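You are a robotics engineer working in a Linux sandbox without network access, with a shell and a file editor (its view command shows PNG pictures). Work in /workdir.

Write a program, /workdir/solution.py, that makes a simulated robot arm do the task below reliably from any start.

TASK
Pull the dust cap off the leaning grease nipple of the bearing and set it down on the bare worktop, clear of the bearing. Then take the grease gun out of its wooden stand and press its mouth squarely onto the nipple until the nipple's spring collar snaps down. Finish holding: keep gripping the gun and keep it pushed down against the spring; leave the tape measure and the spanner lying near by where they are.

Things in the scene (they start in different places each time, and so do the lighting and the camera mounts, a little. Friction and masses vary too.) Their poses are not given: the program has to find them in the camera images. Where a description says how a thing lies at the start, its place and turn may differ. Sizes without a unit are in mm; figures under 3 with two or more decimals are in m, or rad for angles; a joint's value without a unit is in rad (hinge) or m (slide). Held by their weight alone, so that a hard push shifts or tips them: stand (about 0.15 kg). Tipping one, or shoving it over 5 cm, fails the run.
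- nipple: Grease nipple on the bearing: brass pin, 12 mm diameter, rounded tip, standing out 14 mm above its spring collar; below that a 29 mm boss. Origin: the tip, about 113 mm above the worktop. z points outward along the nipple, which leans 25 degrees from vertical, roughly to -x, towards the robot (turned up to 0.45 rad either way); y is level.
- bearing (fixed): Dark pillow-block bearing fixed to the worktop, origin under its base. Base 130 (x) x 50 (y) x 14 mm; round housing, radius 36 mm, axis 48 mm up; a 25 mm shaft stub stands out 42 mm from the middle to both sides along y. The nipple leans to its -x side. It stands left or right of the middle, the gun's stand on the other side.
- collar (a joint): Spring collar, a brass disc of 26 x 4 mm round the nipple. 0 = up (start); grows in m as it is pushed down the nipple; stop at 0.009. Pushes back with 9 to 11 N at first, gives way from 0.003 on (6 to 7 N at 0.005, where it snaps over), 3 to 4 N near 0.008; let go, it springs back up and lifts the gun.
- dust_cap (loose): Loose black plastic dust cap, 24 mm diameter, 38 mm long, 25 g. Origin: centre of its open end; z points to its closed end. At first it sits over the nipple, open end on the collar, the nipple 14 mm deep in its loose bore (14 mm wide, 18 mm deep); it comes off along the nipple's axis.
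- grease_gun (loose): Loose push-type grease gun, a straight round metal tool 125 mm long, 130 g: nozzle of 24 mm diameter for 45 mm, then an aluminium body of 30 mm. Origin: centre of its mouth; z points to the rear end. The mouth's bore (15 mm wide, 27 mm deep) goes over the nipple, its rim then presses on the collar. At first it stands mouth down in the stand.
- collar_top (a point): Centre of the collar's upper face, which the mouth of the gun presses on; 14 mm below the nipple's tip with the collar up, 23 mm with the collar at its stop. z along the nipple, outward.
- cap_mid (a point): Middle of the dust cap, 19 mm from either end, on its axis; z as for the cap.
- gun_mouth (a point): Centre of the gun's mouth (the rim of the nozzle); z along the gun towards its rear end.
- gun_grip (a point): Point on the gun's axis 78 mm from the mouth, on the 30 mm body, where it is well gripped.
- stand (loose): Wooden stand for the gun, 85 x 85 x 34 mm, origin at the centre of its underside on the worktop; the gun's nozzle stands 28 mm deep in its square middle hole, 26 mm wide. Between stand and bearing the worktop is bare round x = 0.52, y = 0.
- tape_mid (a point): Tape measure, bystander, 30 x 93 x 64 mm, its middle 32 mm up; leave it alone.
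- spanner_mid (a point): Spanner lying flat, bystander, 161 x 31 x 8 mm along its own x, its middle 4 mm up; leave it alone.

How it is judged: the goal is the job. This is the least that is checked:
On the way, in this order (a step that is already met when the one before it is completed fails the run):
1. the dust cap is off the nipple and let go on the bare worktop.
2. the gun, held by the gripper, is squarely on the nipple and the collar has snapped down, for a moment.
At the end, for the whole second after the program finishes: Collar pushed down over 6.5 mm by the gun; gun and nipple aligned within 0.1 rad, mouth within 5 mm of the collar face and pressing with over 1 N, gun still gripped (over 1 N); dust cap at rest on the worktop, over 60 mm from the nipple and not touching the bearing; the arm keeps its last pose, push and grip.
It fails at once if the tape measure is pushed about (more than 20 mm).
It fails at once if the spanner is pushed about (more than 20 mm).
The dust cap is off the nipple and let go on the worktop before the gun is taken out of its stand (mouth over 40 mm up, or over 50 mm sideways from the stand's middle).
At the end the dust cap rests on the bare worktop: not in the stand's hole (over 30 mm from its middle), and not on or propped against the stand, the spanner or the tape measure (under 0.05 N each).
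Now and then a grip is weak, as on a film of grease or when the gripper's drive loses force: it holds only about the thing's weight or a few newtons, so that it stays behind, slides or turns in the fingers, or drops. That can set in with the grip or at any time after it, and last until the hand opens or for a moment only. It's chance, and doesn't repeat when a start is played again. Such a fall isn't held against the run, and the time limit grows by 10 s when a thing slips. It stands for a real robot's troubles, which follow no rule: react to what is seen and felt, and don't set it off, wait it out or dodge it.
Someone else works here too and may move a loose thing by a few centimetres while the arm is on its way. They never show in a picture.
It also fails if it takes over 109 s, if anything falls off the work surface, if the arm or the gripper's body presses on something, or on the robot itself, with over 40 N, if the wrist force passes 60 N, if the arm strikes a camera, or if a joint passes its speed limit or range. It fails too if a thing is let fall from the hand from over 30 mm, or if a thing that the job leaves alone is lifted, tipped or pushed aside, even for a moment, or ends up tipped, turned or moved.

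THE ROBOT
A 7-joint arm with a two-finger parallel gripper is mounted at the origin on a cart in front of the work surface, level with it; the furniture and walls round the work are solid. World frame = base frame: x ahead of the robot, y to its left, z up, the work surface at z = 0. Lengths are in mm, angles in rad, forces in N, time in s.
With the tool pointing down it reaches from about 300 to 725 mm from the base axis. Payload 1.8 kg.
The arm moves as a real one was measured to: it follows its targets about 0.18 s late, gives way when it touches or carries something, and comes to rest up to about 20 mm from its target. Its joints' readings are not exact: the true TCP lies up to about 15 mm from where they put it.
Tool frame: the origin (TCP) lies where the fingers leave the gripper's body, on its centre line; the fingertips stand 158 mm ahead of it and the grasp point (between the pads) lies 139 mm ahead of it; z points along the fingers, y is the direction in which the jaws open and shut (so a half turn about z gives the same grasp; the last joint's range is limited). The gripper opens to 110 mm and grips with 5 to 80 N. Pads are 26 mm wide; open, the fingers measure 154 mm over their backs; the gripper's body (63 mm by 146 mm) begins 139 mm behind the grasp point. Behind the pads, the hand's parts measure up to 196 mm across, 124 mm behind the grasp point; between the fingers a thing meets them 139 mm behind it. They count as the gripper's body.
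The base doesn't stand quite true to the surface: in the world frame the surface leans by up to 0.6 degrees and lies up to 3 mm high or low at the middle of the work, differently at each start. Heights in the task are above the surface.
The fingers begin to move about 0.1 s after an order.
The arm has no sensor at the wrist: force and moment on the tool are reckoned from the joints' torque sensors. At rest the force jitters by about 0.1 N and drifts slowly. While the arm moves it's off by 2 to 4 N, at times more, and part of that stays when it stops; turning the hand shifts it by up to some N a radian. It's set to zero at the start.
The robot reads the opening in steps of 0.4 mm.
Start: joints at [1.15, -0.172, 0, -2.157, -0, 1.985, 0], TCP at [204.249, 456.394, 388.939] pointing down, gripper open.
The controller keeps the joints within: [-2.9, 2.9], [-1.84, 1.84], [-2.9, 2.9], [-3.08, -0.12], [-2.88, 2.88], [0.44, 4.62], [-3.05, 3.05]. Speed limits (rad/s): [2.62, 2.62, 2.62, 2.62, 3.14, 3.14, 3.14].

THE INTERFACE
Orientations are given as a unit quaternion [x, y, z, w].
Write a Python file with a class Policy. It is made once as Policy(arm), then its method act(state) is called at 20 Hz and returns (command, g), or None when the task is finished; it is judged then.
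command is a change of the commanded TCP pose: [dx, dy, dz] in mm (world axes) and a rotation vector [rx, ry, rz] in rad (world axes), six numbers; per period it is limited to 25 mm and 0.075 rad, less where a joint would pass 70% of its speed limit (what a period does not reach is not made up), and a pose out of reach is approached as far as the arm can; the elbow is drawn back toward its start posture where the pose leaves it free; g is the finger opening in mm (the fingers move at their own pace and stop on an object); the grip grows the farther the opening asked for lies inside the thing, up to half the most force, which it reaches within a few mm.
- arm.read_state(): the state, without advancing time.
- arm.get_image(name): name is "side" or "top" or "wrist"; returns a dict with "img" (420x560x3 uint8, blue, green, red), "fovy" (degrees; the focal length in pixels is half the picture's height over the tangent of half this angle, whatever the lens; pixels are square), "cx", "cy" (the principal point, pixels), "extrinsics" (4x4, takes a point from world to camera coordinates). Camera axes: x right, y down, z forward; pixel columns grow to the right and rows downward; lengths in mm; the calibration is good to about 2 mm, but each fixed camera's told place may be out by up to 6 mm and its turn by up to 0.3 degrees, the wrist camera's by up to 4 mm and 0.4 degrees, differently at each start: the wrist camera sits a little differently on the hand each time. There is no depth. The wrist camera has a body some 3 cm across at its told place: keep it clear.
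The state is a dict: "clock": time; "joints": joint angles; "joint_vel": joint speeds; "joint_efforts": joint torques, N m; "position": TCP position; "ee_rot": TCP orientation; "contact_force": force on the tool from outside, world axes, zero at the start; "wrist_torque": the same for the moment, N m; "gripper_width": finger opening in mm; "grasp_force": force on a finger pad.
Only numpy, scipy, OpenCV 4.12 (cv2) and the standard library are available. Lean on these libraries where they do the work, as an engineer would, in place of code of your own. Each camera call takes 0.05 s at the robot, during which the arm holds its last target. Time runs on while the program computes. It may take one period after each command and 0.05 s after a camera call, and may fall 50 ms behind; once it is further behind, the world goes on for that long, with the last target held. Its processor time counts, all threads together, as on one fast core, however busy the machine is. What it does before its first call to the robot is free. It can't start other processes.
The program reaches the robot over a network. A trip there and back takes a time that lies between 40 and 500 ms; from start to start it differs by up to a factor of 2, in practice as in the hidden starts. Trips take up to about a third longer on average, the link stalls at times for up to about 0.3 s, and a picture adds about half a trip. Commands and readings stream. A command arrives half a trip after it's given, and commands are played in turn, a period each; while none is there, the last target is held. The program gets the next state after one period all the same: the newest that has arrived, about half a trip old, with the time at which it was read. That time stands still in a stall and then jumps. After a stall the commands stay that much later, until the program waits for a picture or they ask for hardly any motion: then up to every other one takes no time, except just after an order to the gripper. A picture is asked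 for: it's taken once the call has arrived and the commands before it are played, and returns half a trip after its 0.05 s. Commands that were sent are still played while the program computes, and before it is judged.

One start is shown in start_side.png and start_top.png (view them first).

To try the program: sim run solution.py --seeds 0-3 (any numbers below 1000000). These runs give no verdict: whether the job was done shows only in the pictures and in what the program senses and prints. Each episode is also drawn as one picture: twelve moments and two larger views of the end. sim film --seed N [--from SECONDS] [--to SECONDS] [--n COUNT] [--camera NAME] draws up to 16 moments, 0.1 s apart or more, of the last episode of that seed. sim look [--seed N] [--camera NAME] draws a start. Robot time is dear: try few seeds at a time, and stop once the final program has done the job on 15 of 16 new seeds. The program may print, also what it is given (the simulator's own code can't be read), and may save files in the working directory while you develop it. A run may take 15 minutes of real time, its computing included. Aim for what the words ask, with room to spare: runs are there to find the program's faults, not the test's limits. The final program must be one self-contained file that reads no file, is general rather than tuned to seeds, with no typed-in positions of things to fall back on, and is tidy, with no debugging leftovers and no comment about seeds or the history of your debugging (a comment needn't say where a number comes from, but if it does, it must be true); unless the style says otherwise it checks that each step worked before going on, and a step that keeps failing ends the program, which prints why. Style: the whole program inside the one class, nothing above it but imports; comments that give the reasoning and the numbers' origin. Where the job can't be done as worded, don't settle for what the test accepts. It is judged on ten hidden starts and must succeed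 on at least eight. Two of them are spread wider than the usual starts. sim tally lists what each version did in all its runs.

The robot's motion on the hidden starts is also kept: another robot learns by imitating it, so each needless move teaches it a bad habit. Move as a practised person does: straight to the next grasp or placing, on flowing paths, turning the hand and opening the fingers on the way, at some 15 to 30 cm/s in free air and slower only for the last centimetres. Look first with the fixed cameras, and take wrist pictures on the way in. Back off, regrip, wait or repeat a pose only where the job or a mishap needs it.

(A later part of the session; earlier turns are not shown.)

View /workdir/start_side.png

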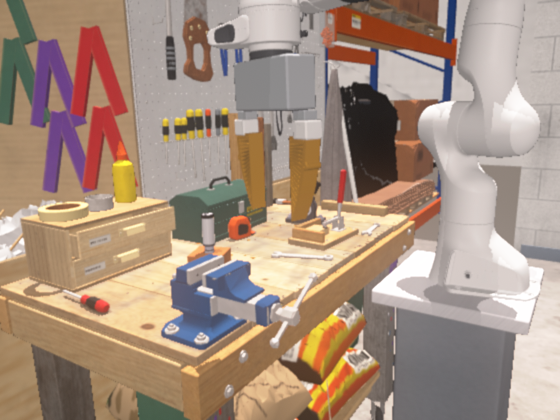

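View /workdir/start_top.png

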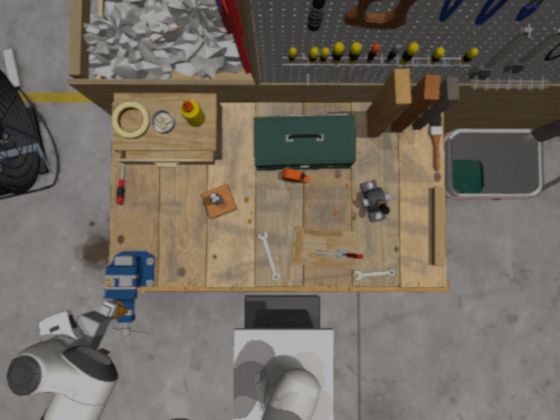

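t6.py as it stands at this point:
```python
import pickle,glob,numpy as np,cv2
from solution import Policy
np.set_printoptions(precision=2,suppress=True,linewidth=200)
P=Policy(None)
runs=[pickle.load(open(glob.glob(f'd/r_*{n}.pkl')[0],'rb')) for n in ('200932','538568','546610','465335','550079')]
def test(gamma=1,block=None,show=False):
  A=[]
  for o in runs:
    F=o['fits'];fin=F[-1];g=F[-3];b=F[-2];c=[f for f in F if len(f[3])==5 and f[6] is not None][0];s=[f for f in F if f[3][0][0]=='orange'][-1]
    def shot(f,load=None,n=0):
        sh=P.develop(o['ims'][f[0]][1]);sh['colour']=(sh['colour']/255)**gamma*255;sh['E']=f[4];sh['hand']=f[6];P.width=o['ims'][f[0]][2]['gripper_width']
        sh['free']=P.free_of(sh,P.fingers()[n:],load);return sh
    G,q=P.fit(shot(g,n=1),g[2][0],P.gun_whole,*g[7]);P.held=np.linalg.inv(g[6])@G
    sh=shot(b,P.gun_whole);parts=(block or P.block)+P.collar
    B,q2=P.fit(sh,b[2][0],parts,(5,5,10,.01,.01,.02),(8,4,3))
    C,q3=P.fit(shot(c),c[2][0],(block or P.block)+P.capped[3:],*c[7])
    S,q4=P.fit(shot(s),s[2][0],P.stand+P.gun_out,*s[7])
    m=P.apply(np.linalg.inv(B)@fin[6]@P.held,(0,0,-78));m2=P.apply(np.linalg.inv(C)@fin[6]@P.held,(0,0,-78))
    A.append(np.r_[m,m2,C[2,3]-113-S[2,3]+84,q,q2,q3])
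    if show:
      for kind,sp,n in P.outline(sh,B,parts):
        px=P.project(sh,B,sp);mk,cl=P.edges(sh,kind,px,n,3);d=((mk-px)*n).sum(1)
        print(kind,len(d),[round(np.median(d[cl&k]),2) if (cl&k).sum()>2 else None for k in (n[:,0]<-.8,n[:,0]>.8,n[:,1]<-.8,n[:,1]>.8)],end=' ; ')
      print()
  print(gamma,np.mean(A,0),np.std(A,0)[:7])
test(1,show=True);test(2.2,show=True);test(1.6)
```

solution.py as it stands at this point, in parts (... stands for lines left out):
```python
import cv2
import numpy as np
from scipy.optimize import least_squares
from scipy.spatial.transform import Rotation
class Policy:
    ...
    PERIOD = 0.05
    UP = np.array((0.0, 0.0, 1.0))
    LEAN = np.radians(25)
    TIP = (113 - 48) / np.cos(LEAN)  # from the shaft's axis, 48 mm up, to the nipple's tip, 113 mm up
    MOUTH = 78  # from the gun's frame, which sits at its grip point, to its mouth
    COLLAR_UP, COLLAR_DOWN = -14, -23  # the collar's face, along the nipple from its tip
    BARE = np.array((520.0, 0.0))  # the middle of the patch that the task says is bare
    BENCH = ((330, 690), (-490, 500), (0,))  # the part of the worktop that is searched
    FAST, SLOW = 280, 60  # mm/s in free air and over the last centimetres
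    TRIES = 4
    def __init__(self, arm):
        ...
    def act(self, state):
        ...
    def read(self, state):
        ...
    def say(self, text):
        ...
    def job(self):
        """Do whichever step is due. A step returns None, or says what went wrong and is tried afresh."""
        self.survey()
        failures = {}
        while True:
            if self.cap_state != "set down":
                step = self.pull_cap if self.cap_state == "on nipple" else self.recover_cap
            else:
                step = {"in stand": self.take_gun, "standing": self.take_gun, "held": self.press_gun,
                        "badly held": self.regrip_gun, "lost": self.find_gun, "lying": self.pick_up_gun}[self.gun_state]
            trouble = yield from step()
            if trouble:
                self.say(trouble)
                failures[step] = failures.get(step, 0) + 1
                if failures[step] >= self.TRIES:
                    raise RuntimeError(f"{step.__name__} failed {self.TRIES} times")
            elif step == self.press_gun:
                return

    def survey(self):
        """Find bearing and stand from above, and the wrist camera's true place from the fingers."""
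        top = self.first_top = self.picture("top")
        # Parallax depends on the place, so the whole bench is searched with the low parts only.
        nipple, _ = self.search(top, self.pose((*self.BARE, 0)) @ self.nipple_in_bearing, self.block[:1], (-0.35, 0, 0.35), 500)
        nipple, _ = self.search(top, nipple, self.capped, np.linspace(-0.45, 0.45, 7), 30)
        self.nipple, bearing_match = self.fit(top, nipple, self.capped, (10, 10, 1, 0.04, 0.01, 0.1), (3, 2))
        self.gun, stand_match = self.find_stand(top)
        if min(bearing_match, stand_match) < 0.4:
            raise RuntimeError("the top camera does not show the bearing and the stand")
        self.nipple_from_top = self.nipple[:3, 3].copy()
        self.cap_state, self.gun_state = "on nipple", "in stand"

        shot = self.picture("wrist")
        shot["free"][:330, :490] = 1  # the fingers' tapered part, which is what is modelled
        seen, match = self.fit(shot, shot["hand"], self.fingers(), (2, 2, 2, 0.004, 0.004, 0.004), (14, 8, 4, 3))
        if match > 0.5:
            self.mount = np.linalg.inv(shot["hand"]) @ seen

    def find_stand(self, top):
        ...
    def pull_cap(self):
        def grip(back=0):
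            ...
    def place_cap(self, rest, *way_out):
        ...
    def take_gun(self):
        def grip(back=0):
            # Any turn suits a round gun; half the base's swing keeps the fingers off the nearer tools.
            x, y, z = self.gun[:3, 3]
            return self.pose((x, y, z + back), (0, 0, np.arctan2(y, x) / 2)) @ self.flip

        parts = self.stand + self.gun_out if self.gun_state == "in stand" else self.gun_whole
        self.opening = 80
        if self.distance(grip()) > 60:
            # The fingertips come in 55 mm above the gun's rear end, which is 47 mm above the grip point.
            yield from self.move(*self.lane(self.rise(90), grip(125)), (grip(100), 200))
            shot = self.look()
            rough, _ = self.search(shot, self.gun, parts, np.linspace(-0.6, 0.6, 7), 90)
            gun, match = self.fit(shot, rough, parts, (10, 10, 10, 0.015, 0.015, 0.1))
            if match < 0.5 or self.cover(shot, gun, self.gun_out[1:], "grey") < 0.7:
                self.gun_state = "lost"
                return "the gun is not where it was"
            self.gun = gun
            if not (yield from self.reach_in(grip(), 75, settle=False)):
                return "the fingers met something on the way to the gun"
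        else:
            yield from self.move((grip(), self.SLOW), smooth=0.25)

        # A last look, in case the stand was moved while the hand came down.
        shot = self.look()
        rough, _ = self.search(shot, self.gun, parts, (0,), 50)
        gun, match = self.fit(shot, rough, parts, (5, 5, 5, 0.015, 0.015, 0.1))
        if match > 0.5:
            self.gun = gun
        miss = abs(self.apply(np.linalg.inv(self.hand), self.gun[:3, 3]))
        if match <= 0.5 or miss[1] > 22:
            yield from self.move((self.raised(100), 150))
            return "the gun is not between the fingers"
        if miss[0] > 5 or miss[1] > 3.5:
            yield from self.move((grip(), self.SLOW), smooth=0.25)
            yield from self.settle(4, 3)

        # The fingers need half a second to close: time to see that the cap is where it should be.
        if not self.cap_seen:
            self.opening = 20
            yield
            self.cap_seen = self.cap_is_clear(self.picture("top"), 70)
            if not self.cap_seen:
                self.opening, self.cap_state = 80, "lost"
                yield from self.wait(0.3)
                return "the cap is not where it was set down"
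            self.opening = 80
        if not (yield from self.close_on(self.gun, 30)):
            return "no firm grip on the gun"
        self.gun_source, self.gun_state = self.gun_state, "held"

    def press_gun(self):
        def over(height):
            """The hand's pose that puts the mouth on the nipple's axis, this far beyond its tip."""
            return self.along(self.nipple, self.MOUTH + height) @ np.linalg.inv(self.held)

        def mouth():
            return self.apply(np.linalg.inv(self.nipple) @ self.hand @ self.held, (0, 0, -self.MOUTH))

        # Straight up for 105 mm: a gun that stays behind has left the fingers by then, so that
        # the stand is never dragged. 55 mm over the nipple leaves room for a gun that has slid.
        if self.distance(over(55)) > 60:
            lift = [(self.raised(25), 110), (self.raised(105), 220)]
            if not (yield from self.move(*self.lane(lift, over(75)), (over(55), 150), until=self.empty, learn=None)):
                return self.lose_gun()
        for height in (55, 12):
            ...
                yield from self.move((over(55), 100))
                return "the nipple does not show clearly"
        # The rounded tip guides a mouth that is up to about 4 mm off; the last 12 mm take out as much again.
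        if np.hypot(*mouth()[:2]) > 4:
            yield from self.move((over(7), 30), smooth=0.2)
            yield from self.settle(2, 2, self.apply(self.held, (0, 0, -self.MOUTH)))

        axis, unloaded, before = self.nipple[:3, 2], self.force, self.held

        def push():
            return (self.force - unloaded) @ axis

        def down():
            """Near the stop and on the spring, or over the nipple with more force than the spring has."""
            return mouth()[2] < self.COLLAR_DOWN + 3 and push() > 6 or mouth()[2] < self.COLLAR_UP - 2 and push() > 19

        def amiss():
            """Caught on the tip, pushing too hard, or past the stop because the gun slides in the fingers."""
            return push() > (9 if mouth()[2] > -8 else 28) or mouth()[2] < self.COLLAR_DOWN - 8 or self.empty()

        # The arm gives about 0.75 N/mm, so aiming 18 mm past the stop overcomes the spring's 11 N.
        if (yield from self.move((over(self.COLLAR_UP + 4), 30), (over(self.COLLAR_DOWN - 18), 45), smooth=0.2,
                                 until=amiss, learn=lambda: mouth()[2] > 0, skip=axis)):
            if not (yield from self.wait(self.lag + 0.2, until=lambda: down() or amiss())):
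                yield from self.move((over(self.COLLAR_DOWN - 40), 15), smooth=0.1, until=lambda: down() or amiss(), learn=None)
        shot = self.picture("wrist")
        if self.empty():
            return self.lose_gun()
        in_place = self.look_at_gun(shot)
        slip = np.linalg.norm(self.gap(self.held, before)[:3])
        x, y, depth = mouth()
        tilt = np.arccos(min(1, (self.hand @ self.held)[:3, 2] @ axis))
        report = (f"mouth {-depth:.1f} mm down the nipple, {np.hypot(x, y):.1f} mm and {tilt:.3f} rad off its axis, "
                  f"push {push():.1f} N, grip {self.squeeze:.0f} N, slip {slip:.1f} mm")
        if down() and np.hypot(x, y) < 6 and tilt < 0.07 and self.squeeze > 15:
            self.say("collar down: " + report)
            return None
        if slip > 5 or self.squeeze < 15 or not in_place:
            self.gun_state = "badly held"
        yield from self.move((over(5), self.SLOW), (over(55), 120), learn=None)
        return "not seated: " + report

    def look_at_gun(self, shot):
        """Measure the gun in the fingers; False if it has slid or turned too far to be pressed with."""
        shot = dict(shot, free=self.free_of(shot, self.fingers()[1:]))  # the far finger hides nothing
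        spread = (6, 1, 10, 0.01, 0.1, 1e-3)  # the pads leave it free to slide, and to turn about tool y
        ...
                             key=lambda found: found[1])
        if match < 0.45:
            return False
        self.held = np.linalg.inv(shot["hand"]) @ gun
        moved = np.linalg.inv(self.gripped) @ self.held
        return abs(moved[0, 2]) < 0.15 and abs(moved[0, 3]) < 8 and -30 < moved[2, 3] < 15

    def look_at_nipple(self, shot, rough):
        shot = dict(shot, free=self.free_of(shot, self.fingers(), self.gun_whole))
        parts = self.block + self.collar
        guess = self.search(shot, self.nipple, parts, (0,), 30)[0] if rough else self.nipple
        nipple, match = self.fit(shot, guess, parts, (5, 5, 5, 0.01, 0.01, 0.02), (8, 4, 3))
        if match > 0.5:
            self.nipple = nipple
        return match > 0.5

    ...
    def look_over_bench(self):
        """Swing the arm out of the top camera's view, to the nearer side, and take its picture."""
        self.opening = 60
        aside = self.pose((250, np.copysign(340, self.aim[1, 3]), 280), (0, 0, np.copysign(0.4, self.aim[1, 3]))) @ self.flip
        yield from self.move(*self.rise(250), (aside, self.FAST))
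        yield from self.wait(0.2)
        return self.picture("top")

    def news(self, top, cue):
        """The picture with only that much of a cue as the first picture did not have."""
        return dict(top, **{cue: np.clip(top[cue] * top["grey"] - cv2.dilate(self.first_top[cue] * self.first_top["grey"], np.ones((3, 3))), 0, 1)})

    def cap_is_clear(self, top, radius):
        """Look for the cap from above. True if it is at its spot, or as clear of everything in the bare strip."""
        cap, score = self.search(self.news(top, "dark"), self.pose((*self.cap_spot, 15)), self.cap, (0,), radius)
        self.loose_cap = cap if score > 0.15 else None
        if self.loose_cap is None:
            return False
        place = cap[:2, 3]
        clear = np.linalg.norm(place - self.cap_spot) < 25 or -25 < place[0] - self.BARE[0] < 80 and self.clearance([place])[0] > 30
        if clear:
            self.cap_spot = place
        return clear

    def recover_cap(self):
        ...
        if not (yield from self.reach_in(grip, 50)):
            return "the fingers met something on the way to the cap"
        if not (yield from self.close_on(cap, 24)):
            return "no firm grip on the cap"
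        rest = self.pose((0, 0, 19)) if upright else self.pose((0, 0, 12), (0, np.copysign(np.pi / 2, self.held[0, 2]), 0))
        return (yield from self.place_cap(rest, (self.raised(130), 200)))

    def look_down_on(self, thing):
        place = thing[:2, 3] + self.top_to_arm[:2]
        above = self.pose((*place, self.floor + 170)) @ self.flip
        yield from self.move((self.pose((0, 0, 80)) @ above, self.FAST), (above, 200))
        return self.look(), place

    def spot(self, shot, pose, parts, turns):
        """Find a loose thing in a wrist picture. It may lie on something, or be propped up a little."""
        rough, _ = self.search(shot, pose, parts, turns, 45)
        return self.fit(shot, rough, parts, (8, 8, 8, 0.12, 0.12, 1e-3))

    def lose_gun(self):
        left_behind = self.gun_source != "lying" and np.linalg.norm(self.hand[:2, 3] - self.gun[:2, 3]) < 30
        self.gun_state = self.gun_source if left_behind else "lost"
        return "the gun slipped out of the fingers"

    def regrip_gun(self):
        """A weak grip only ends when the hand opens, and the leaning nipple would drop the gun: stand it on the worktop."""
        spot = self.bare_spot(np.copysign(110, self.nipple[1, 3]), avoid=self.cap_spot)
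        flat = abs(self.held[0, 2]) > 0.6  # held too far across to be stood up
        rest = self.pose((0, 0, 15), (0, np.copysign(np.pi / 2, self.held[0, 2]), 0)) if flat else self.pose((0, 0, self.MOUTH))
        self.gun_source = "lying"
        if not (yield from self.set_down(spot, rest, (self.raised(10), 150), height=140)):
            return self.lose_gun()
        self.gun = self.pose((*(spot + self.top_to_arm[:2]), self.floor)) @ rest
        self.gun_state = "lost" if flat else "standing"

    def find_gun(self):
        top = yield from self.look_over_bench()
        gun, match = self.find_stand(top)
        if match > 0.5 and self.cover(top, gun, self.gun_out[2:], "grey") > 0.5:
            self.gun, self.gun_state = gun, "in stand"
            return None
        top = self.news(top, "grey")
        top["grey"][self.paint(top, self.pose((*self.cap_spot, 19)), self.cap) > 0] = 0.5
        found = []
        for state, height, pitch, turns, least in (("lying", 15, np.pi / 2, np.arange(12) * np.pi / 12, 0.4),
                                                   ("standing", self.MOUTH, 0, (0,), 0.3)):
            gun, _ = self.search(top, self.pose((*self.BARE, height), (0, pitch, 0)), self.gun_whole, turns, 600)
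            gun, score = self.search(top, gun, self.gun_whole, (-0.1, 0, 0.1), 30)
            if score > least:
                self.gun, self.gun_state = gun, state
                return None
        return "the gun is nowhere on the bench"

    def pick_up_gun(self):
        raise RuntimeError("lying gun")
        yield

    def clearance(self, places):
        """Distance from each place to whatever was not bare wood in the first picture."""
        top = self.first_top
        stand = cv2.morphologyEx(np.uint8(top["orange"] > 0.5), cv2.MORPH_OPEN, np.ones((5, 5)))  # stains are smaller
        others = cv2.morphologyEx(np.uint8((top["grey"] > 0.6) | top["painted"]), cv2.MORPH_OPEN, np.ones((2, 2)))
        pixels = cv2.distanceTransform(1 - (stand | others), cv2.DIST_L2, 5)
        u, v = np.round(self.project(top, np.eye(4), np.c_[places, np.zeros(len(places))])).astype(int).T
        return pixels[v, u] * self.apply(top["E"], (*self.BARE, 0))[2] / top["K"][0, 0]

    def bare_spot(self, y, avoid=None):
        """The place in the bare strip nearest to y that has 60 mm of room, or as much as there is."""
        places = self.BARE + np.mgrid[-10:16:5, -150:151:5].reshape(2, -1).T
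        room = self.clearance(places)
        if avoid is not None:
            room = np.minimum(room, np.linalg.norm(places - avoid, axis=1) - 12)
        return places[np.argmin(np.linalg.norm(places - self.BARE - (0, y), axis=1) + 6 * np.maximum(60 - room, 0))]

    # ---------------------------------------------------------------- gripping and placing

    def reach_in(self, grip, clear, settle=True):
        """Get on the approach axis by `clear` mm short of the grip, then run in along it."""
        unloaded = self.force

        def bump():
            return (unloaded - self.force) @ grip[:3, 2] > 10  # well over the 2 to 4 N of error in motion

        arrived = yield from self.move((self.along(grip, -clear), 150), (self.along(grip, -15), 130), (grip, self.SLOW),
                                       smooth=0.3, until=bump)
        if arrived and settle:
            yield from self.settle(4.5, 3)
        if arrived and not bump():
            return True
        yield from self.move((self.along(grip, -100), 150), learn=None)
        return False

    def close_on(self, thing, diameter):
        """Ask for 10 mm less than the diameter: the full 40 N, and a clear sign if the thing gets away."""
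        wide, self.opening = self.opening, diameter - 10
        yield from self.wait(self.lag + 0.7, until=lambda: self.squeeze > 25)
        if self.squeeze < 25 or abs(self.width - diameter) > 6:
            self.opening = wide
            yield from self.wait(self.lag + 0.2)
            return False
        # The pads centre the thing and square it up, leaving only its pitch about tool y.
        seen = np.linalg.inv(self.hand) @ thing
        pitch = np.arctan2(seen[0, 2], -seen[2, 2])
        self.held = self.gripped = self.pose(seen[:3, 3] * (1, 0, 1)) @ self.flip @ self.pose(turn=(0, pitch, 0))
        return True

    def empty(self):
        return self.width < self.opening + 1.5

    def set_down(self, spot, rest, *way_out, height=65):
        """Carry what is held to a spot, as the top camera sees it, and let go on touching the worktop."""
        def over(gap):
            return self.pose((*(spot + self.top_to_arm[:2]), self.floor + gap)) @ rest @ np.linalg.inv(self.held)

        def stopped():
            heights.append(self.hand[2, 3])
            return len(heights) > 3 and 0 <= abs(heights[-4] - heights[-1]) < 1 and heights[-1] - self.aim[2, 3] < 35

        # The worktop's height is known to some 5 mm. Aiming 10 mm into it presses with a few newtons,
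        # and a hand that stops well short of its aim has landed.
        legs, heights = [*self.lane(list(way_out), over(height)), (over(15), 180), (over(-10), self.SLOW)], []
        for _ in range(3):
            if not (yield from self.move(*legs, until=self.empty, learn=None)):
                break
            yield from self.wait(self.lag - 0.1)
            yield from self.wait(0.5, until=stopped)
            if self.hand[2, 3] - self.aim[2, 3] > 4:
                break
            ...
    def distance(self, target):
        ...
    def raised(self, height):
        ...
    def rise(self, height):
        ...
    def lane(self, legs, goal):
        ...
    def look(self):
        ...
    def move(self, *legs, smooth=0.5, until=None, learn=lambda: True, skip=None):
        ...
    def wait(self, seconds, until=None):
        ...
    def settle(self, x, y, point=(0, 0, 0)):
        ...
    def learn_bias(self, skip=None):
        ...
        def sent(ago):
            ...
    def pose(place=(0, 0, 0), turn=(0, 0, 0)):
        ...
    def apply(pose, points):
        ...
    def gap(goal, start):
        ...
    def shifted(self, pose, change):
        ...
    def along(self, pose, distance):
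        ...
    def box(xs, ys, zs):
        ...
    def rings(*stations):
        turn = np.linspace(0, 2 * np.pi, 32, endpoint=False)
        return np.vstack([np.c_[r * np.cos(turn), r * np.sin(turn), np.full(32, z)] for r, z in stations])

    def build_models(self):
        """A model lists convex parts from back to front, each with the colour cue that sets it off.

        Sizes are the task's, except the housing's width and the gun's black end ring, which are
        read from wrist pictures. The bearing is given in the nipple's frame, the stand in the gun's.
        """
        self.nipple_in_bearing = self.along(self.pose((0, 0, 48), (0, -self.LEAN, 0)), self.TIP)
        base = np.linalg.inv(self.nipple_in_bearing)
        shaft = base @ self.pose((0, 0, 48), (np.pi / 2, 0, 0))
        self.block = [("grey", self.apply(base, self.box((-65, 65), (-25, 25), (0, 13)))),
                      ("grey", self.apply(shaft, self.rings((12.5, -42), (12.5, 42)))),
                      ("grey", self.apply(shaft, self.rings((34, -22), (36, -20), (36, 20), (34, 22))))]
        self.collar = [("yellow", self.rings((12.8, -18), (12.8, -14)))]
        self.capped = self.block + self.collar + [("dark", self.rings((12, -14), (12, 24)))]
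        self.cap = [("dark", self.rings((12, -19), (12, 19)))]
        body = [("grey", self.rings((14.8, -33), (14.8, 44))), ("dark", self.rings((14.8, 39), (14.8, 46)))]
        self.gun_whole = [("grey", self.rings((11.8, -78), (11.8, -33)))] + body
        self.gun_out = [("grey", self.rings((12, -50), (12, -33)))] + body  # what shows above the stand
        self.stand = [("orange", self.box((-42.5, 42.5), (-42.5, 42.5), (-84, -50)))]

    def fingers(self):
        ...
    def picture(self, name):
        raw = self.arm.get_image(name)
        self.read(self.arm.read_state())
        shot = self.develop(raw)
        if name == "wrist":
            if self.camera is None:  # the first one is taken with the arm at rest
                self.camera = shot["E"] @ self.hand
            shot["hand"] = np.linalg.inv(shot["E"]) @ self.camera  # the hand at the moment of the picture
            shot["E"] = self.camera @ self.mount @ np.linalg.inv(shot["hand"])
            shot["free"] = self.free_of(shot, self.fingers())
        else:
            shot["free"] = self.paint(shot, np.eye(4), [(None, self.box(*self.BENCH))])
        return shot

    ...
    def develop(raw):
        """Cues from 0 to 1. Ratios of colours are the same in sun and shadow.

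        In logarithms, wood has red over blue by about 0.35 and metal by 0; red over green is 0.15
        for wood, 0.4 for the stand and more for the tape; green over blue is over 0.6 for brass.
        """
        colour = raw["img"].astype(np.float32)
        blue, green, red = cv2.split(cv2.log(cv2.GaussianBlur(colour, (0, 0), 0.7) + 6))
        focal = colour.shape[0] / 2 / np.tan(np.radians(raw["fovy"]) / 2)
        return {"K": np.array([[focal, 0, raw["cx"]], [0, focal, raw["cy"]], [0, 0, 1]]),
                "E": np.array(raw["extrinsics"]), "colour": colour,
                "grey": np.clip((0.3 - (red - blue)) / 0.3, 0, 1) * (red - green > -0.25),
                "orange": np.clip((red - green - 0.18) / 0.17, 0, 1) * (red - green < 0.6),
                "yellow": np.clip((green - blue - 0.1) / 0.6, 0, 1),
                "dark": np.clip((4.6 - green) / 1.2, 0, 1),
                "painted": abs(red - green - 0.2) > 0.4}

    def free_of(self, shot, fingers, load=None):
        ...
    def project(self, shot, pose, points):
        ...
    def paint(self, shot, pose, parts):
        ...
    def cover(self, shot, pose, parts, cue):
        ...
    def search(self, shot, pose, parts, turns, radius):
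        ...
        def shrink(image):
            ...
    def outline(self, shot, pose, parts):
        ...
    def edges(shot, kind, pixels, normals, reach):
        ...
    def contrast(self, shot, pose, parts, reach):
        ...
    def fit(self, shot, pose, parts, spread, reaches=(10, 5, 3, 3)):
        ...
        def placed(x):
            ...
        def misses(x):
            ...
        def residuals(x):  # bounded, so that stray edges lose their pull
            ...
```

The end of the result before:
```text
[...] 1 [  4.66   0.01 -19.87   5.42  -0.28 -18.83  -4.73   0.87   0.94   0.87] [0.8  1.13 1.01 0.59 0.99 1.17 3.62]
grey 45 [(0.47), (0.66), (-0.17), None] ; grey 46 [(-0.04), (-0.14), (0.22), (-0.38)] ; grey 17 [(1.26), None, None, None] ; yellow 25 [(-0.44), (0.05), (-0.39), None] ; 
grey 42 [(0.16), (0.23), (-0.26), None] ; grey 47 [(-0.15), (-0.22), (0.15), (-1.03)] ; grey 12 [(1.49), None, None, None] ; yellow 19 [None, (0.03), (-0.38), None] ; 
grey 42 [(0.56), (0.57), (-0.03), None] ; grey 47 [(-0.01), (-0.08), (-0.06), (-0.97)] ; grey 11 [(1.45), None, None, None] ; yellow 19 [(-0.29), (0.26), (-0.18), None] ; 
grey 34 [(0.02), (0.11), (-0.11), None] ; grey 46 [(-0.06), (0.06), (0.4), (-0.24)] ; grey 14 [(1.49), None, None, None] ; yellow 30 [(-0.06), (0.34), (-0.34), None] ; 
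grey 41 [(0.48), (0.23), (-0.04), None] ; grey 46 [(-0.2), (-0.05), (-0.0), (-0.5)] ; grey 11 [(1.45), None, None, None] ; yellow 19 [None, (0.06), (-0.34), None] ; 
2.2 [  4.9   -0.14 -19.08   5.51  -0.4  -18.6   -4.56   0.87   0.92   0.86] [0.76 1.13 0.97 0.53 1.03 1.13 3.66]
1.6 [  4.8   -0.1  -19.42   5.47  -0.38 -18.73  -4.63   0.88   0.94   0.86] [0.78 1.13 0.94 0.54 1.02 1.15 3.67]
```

```bash
cd /workdir; python3 - <<'E'
s=open('t6.py').read()
s=s.replace("    A.append(np.r_[m,m2,","    sf=shot(fin,P.gun_whole);Bf,_=P.fit(sf,B,(block or P.block),(5,5,10,.003,.003,.02),(8,4,3));m3=P.apply(np.linalg.inv(Bf)@fin[6]@P.held,(0,0,-78))\n    A.append(np.r_[m,m2,m3,").replace("[:7]","[:10]")
s=s[:s.index("test(1,show")]+'''
base=np.linalg.inv(P.nipple_in_bearing);shaft=base@P.pose((0,0,48),(np.pi/2,0,0))
def blk(L=42,W=23,h=13,r=12.3,R=35.7):
    return [("grey",P.apply(base,P.box((-65,65),(-25,25),(0,h)))),("grey",P.apply(shaft,P.rings((r,-L),(r,L)))),("grey",P.apply(shaft,P.rings((R-2,-W),(R,2-W),(R,W-2),(R-2,W))))]
for k in (dict(),dict(L=41.5),dict(L=41.5,h=12),dict(L=41.3,W=23.5,r=12)):
    print(k);test(1,blk(**k),show=k.get('r'))
'''
open('t6.py','w').write(s)
E
python3 t6.py 2>&1 | sed 's/np.float64//g'
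```

```text
{}
1 [  4.69   0.03 -19.54   5.35  -0.28 -18.95   4.75  -0.83 -19.7   -4.58   0.87   0.98   0.91] [0.77 1.14 0.85 0.51 1.   0.99 0.93 1.2  0.71 3.57]
{'L': 41.5}
1 [  4.32   0.2  -21.74   5.11  -0.2  -19.99   4.33  -0.64 -22.26  -3.55   0.87   0.97   0.9 ] [0.76 1.13 0.8  0.59 0.99 1.1  0.95 1.19 0.59 3.59]
{'L': 41.5, 'h': 12}
1 [  4.23   0.23 -22.23   5.02  -0.17 -20.52   4.24  -0.6  -22.67  -3.04   0.87   0.98   0.91] [0.76 1.14 0.74 0.6  0.99 1.   0.93 1.19 0.64 3.56]
{'L': 41.3, 'W': 23.5, 'r': 12}
grey 28 [(0.34), (0.35), (-0.24), None] ; grey 43 [(1.19), (0.41), (1.01), (-0.12)] ; grey 19 [(-0.51), None, None, None] ; yellow 26 [(0.06), (-0.14), (-0.28), None] ; 
grey 30 [(0.05), (-0.08), (-0.35), None] ; grey 44 [(0.56), (0.39), (0.64), (-0.47)] ; grey 12 [(-0.27), None, None, None] ; yellow 19 [None, (-0.07), (-0.35), None] ; 
grey 28 [(0.38), (0.13), (-0.19), None] ; grey 44 [(1.02), (0.49), (0.39), (-0.56)] ; grey 13 [(-0.53), None, None, None] ; yellow 20 [(0.11), (-0.05), (-0.25), None] ; 
grey 29 [(-0.08), (-0.39), (-0.22), None] ; grey 44 [(0.79), (0.54), (0.88), (-0.23)] ; grey 15 [(-0.54), None, None, None] ; yellow 29 [(0.23), (0.11), (-0.21), None] ; 
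grey 28 [(0.19), (-0.01), (-0.22), None] ; grey 44 [(0.7), (0.47), (0.74), (-0.22)] ; grey 12 [(-0.32), None, None, None] ; yellow 18 [None, (-0.14), (-0.26), None] ; 
1 [  4.35   0.31 -21.68   5.25  -0.11 -19.62   4.31  -0.41 -21.99  -3.93   0.87   0.98   0.91] [0.72 1.13 0.73 0.57 0.98 1.09 0.89 1.19 0.59 3.33]
```

```bash
cd /workdir; python3 - <<'E'
s=open('solution.py').read()
def rep(a,b,n=1):
    global s
    assert s.count(a)>=1,a
    s=s.replace(a,b)
def between(a,b,new):
    global s
    i=s.index(a);j=s.index(b,i);s=s[:i]+new+s[j:]
rep("(-25, 25), (0, 13))","(-25, 25), (0, 12))")
rep("self.rings((12.5, -42), (12.5, 42))","self.rings((12.3, -41.5), (12.3, 41.5))")
rep("self.rings((34, -22), (36, -20), (36, 20), (34, 22))","self.rings((33.7, -23), (35.7, -21), (35.7, 21), (33.7, 23))")
rep('''        Sizes are the task's, except the housing's width and the gun's black end ring, which are
        read from wrist pictures. The bearing is given in the nipple's frame, the stand in the gun's.''','''        Sizes are the task's, a little less where wrist pictures show edges to be rounded or faceted;
        the housing's width and the gun's black end ring are read from those pictures too.
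        The bearing is given in the nipple's frame, the stand in the gun's.''')
rep('self.cap = [("dark", self.rings((12, -19)','self.cap = [("grey", self.rings((12, -19)')
rep('self.gun_out[1:], "grey") < 0.7','self.gun_out[1:], "grey") < 0.35')
rep('self.gun_out[2:], "grey") > 0.5','self.gun_out[2:], "grey") > 0.3')
rep("        self.opening = 80\n        if self.distance(grip()) > 60:","        wide = self.opening = 96  # room for a stand that is moved by 3 cm at the last moment\n        if self.distance(grip()) > 60:")
rep('self.opening, self.cap_state = 80, "lost"','self.opening, self.cap_state = wide, "lost"')
rep("            self.opening = 80\n","            self.opening = wide\n")
rep("self.cap_seen = self.cap_is_clear(self.picture(\"top\"), 70)","self.cap_seen = self.cap_is_clear(self.picture(\"top\"), 60)")
rep('''            trouble = yield from step()
''','''            if self.clock > 105:
                raise RuntimeError("out of time")
            trouble = yield from step()
''')
between("        # Straight up for 105 mm","        axis, unloaded, before",'''        # Straight up, 105 mm from the stand: a gun that stays behind has left the fingers by then, so
        # the stand is never dragged. Coming in at 75 mm over the nipple leaves room for a gun that has slid.
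        if self.distance(over(40)) > 60:
            lift = [(self.raised(25), 110), (self.raised(max(40, self.floor + 190 - self.aim[2, 3])), 220)]
            if not (yield from self.move(*self.lane(lift, over(75)), (over(40), 130), until=self.empty, learn=None)):
                return self.lose_gun()
        shot = self.look()
        if self.empty():
            return self.lose_gun()
        if not self.look_at_gun(shot) or self.squeeze < 15:
            self.gun_state = "badly held"
            return "the gun has shifted in the fingers, or the grip is weak"
        if not self.look_at_nipple(shot):
            yield from self.move((over(55), 100))
            return "the nipple does not show clearly"

''')
between("        # The arm gives about 0.75","            if not (yield from self.wait(self.lag + 0.2, until=lambda: down()",'''        # The rounded tip guides a mouth that is up to about 4 mm off, and an even pace from 25 mm out lets
        # the bias settle within that. The arm gives about 0.75 N/mm, so aiming 18 mm past the stop
        # overcomes the spring's 11 N.
        legs = (over(25), self.SLOW), (over(self.COLLAR_UP + 8), 30), (over(self.COLLAR_DOWN - 18), 45)
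        if (yield from self.move(*legs, smooth=0.25, until=amiss, learn=lambda: mouth()[2] > 0, skip=axis)):
''')
rep("self.COLLAR_DOWN + 3 and","self.COLLAR_DOWN + 3.5 and")
rep("np.hypot(x, y) < 6 and","np.hypot(x, y) < 7 and")
rep("(over(5), self.SLOW), (over(55), 120), learn=None)","(over(5), self.SLOW), (over(45), 120), learn=None)")
rep("def look_at_nipple(self, shot, rough):","def look_at_nipple(self, shot):")
rep("guess = self.search(shot, self.nipple, parts, (0,), 30)[0] if rough else self.nipple","guess, _ = self.search(shot, self.nipple, parts, (0,), 30)")
rep("(5, 5, 5, 0.01, 0.01, 0.02), (8, 4, 3))","(5, 5, 8, 0.01, 0.01, 0.02), (8, 4, 3))")
between("    def news(self","        place = cap[:2, 3]",'''    def change(self, top, name, full):
        """How much lower a quantity is than in the first picture: 1 at `full`, 0 off the bench."""
        drop = self.first_top[name] - top[name]
        return np.clip((drop - np.median(drop[top["bench"] > 0])) / full, 0, 1) * top["bench"]

    def cap_is_clear(self, top, radius):
        """Look for the cap from above. True if it is at its spot, or as clear of everything in the bare strip."""
        # Where the cap has come, the bench is both greyer and darker; a shadow is only darker. The top-hat
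        # keeps what is no wider than the cap's 14 pixels. The gun's end, if it was moved, would look alike.
        new = np.minimum(self.change(top, "warmth", 0.25), self.change(top, "light", 0.6))
        new = cv2.morphologyEx(new, cv2.MORPH_TOPHAT, np.ones((15, 15)))
        new *= 1 - self.paint(top, self.gun, [(None, self.rings((40, -78), (40, 47)))])
        cap, score = self.search(dict(top, grey=new), self.pose((*self.cap_spot, 19)), self.cap, (0,), radius)
        self.loose_cap = cap if score > 0.25 else None
        if self.loose_cap is None:
            return False
''')
between("    def look_down_on","    def lose_gun",'''    def look_down_on(self, thing):
        """A wrist picture of a thing seen from above, from 55 mm short of it so that the fingers hide nothing."""
        place = thing[:2, 3] + self.top_to_arm[:2]
        above = self.pose(turn=(0, 0, np.arctan2(place[1], place[0]))) @ self.pose((np.linalg.norm(place) - 55, 0, self.floor + 180))
        above = above @ self.flip
        self.opening = 90
        legs = [(self.along(above, -70), self.FAST)] if self.distance(above) > 220 else self.rise(110)
        yield from self.move(*legs, (above, 200))
        return self.look(), place

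    def spot(self, shot, pose, parts, turns):
        """Find a loose thing in a wrist picture. It may lie on something, or be propped up a little."""
        rough, _ = self.search(shot, pose, parts, turns, 60)
        return self.fit(shot, rough, parts, (8, 8, 8, 0.08, 0.08, 1e-3))

''')
rep('''        top = self.news(top, "grey")
''','''        top["grey"] = self.change(top, "warmth", 0.25)
''')
rep('''self.cap) > 0] = 0.5
        found = []
''','''self.cap) > 0] = 0
''')
between("    def pick_up_gun","    # ---------------------------------------------------------------- gripping",'''    def pick_up_gun(self):
        """Grip a lying gun with the hand leaning 45 degrees to its rear: on the nipple it then leans only 20."""
        shot, place = yield from self.look_down_on(self.gun)
        guess = self.gun.copy()
        guess[:3, 3] = *place, self.floor + 15
        gun, match = max((self.spot(shot, guess, self.gun_whole, end + np.linspace(-0.2, 0.2, 5)) for end in (0, np.pi)),
                         key=lambda found: found[1])
        if match < 0.5:
            self.gun_state = "lost"
            return "the wrist camera does not show the gun"
        place, outward = gun[:2, 3] - self.top_to_arm[:2], np.arctan2(gun[1, 3], gun[0, 3])
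        swing = np.angle(complex(-gun[0, 2], -gun[1, 2]) / np.exp(1j * outward))  # of the mouth, from outward
        # If the hand cannot lean that way, the gun is first laid where it can. The last joint turns +-3.05 rad.
        layouts = [(self.BARE + (x, y), heading) for x in (5, 20) for y in range(-150, 201, 25)
                   for heading in np.linspace(-1.5, 1.5, 7) if abs(heading - outward - swing) < 2.9]
        costs = [self.crowding(*layout, laying=True) + 8 * abs(layout[1]) for layout in layouts]
        ready = abs(swing) < 1.75 and self.crowding(place, outward + swing) < min(costs) + 30
        # 9 mm above the axis, the lowest corner of a fingertip just clears the worktop.
        grip = self.pose(gun[:3, 3] + (9 if ready else 6) * self.UP, (0, 0, outward + np.clip(swing, -2.9, 2.9)))
        grip = grip @ self.pose(turn=(0, -np.pi / 4 if ready else 0, 0)) @ self.flip
        self.opening = 56
        yield from self.move((self.pose((0, 0, 60)) @ self.along(grip, -70), 200), (self.along(grip, -70), 150))
        self.look()
        if not (yield from self.reach_in(grip, 50)):
            return "the fingers met something on the way to the gun"
        if not (yield from self.close_on(gun, 30)):
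            return "no firm grip on the gun"
        self.gun_source, self.gun_state = "lying", "held"
        if ready:
            return None
        spot, heading = layouts[np.argmin(costs)]
        rest = self.pose((0, 0, 15), (0, 0, heading)) @ self.pose(turn=(0, -np.pi / 2, 0))
        if not (yield from self.set_down(spot, rest, (self.raised(130), 200), height=120)):
            return self.lose_gun()
        self.gun, self.gun_state = self.pose((*spot, 0)) @ rest, "lying"
        return "the gun had to be laid round the other way"

    def crowding(self, place, heading, laying=False):
        """By how many mm a hand leaning behind a lying gun lacks room, and the gun itself if it is yet to be laid."""
        ahead = np.array((np.cos(heading), np.sin(heading)))
        lack = (55, 90, 100, 100) - self.clearance(place - np.outer((50, 110, 170, 230), ahead), tall=True)
        if laying:
            places = place + np.outer((75, 40, 0, -45), ahead)
            room = np.minimum(self.clearance(places), np.linalg.norm(places - self.cap_spot, axis=1) - 20)
            lack = np.r_[lack, 5 * ((30, 35, 50, 35) - room)]
        return np.maximum(lack, 0).sum()

    def map_clutter(self, top):
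        """Distance in mm, for each pixel, to what is not bare wood; and to what is tall: painted tools and the bearing."""
        def without_specks(mask, size):
            return cv2.morphologyEx(np.uint8(mask), cv2.MORPH_OPEN, np.ones((size, size)))

        tall = without_specks(top["painted"], 2) | self.paint(top, self.nipple, self.capped)
        everything = tall | without_specks(top["grey"] > 0.6, 2) | without_specks(top["orange"] > 0.5, 5)
        scale = self.apply(top["E"], (*self.BARE, 0))[2] / top["K"][0, 0]
        self.room = [scale * cv2.distanceTransform(1 - mask, cv2.DIST_L2, 5) for mask in (everything, tall)]

    def clearance(self, places, tall=False):
        u, v = np.round(self.project(self.first_top, np.eye(4), np.c_[places, np.zeros(len(places))])).astype(int).T
        return self.room[tall][v, u]

    def bare_spot(self, y, avoid=None):
        """The place in the bare strip nearest to y that has 55 mm of room, or as much as there is."""
        places = self.BARE + np.mgrid[-10:16:5, -150:151:5].reshape(2, -1).T
        room = self.clearance(places)
        if avoid is not None:
            room = np.minimum(room, np.linalg.norm(places - avoid, axis=1) - 12)
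        return places[np.argmin(np.linalg.norm(places - self.BARE - (0, y), axis=1) + 6 * np.maximum(55 - room, 0))]

''')
rep("        self.nipple_from_top = self.nipple[:3, 3].copy()\n","        self.nipple_from_top = self.nipple[:3, 3].copy()\n        self.map_clutter(top)\n")
rep('''            shot["free"] = self.paint(shot, np.eye(4), [(None, self.box(*self.BENCH))])
''','''            shot["bench"] = self.paint(shot, np.eye(4), [(None, self.box(*self.BENCH))])
            shot["free"] = np.ones_like(shot["bench"])
            for cue in ("grey", "orange"):
                shot[cue] *= shot["bench"]
''')
rep('''"E": np.array(raw["extrinsics"]), "colour": colour,''','''"E": np.array(raw["extrinsics"]), "colour": colour, "warmth": red - blue, "light": green,''')
rep('''        self.gun = self.pose((*(spot + self.top_to_arm[:2]), self.floor)) @ rest
        self.gun_state = "lost" if flat else "standing"''','''        self.gun = self.pose((*spot, 0) if flat else (*(spot + self.top_to_arm[:2]), self.floor)) @ rest
        self.gun_state = "lying" if flat else "standing"''')
open('solution.py','w').write(s)
E
cat > t7.py <<'E'
import pickle,glob,numpy as np,cv2,sys,time
from solution import Policy
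np.set_printoptions(precision=2,suppress=True,linewidth=200)
class Arm:
    def get_image(s,n): s.k+=1; return s.o['ims'][s.k][1]
    def read_state(s): return s.o['ims'][s.k][2]
for f in sorted(glob.glob('d/r_*'))[2:]:
    o=pickle.load(open(f,'rb'));a=Arm();a.o=o;a.k=-1;P=Policy(a)
    sc=[];S=P.search
    def search(*x): r=S(*x);sc.append(round(r[1],2));return r
    P.search=search
    P.survey();P.cap_spot=P.bare_spot(np.copysign(25,P.nipple[1,3]))
    w=[x for x in o['fits'] if x[6] is not None]
    b=[x for x in w if len(x[3])==5];g=[x for x in w if x[3][0][0]=='orange']
    print(f[-10:],sc,P.cap_spot,P.clearance([P.cap_spot]),'bear',b[0][2][0][:2,3]-P.nipple[:2,3],'stand',[x[2][0][:2,3]-P.gun[:2,3] for x in g[:2]])
    spot=P.cap_spot
    for k,i in enumerate(o['ims']):
        if k and i[0]=='top':
            for r in (60,600):
                a.k=k-1;P.cap_spot=spot;ok=P.cap_is_clear(P.picture('top'),r);print('   ',k,r,ok,sc[-1],None if P.loose_cap is None else P.loose_cap[:2,3]-spot,end='')
            print()
E
python3 t7.py
```

```text
449580.pkl [0.61, 0.68, 0.58, 0.67] [520. -25.] [91.34] bear [  7.49 -12.14] stand [array([13.75, -9.22]), array([12.48, -7.4 ])]
    5 60 True 0.42 [ -0.4  -12.43]    5 600 False 0.58 [-63.39 150.96]
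    6 60 True 0.42 [ -0.4  -12.43]    6 600 True 0.42 [ -0.4  -12.43]
    8 60 True 0.42 [ -6.63 -12.22]    8 600 True 0.42 [ -6.63 -12.22]
    10 60 True 0.42 [ -0.4  -12.43]    10 600 True 0.42 [ -0.4  -12.43]
    12 60 True 0.42 [ -0.4  -12.43]    12 600 True 0.42 [ -0.4  -12.43]
452027.pkl [0.6, 0.71, 0.66, 0.72] [520.  25.] [90.14] bear [8.99 4.51] stand [array([-0.69, -7.27]), array([-0.23, -5.33])]
    5 60 True 0.43 [0.08 6.32]    5 600 False 0.64 [-165.36 -142.42]
    6 60 True 0.43 [0.08 6.32]    6 600 True 0.43 [0.08 6.32]
465335.pkl [0.61, 0.71, 0.65, 0.75] [520. -25.] [77.22] bear [ -4.99 -13.02] stand [array([  2.34, -10.79]), array([ 1.21, -8.54])]
    5 60 True 0.39 [-6.55 -6.15]    5 600 False 0.58 [-41.42 102.79]
473750.pkl [0.58, 0.66, 0.69, 0.73] [520. -25.] [84.79] bear [  2.8 -12.5] stand [array([ 8.31, -8.39]), array([ 6.87, -6.49])]
    5 60 True 0.47 [ -6.61 -12.54]    5 600 False 0.6 [-60.22 159.48]
    6 60 True 0.48 [ -6.61 -12.54]    6 600 True 0.48 [ -6.61 -12.54]
    8 60 True 0.47 [ -6.61 -12.54]    8 600 True 0.47 [ -6.61 -12.54]
    10 60 True 0.47 [ -6.61 -12.54]    10 600 True 0.47 [ -6.61 -12.54]
    12 60 True 0.47 [ -6.61 -12.54]    12 600 True 0.47 [ -6.61 -12.54]
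502802.pkl [0.45, 0.52, 0.54, 0.62] [520.  25.] [64.42] bear [7.12 1.02] stand [array([-2.57, -5.93]), array([-1.63, -4.04])]
    5 60 False 0.15 None    5 600 False 0.6 [   7.92 -336.49]
    6 60 False 0.17 None    6 600 False 0.17 None
    8 60 False 0.17 None    8 600 False 0.17 None
    10 60 False 0.17 None    10 600 False 0.17 None
    12 60 False 0.16 None    12 600 False 0.16 None
538568.pkl [0.64, 0.7, 0.7, 0.75] [520. -25.] [109.5] bear [ -6.33 -10.56] stand [array([ 6.38, -9.35]), array([ 5.26, -7.3 ])]
    5 60 True 0.46 [-12.53  -6.01]    5 600 False 0.61 [-28.55 167.72]
546610.pkl [0.63, 0.66, 0.68, 0.76] [530.  25.] [58.12] bear [7.21 3.47] stand [array([-0.36, -8.68]), array([ 0.7, -6.4])]
    5 60 True 0.41 [0.18 6.31]    5 600 False 0.57 [ -40.49 -314.93]
    6 60 True 0.41 [0.18 6.31]    6 600 True 0.41 [0.18 6.31]
550079.pkl [0.59, 0.69, 0.66, 0.74] [510. -50.] [55.75] bear [ -2.95 -11.87] stand [array([ 3.82, -8.85]), array([ 3.78, -8.7 ])]
    4 60 True 0.54 [  0.12 -12.64]    4 600 True 0.54 [  0.12 -12.64]
    7 60 True 0.54 [  0.12 -12.64]    7 600 False 0.66 [-22.26 335.39]
```

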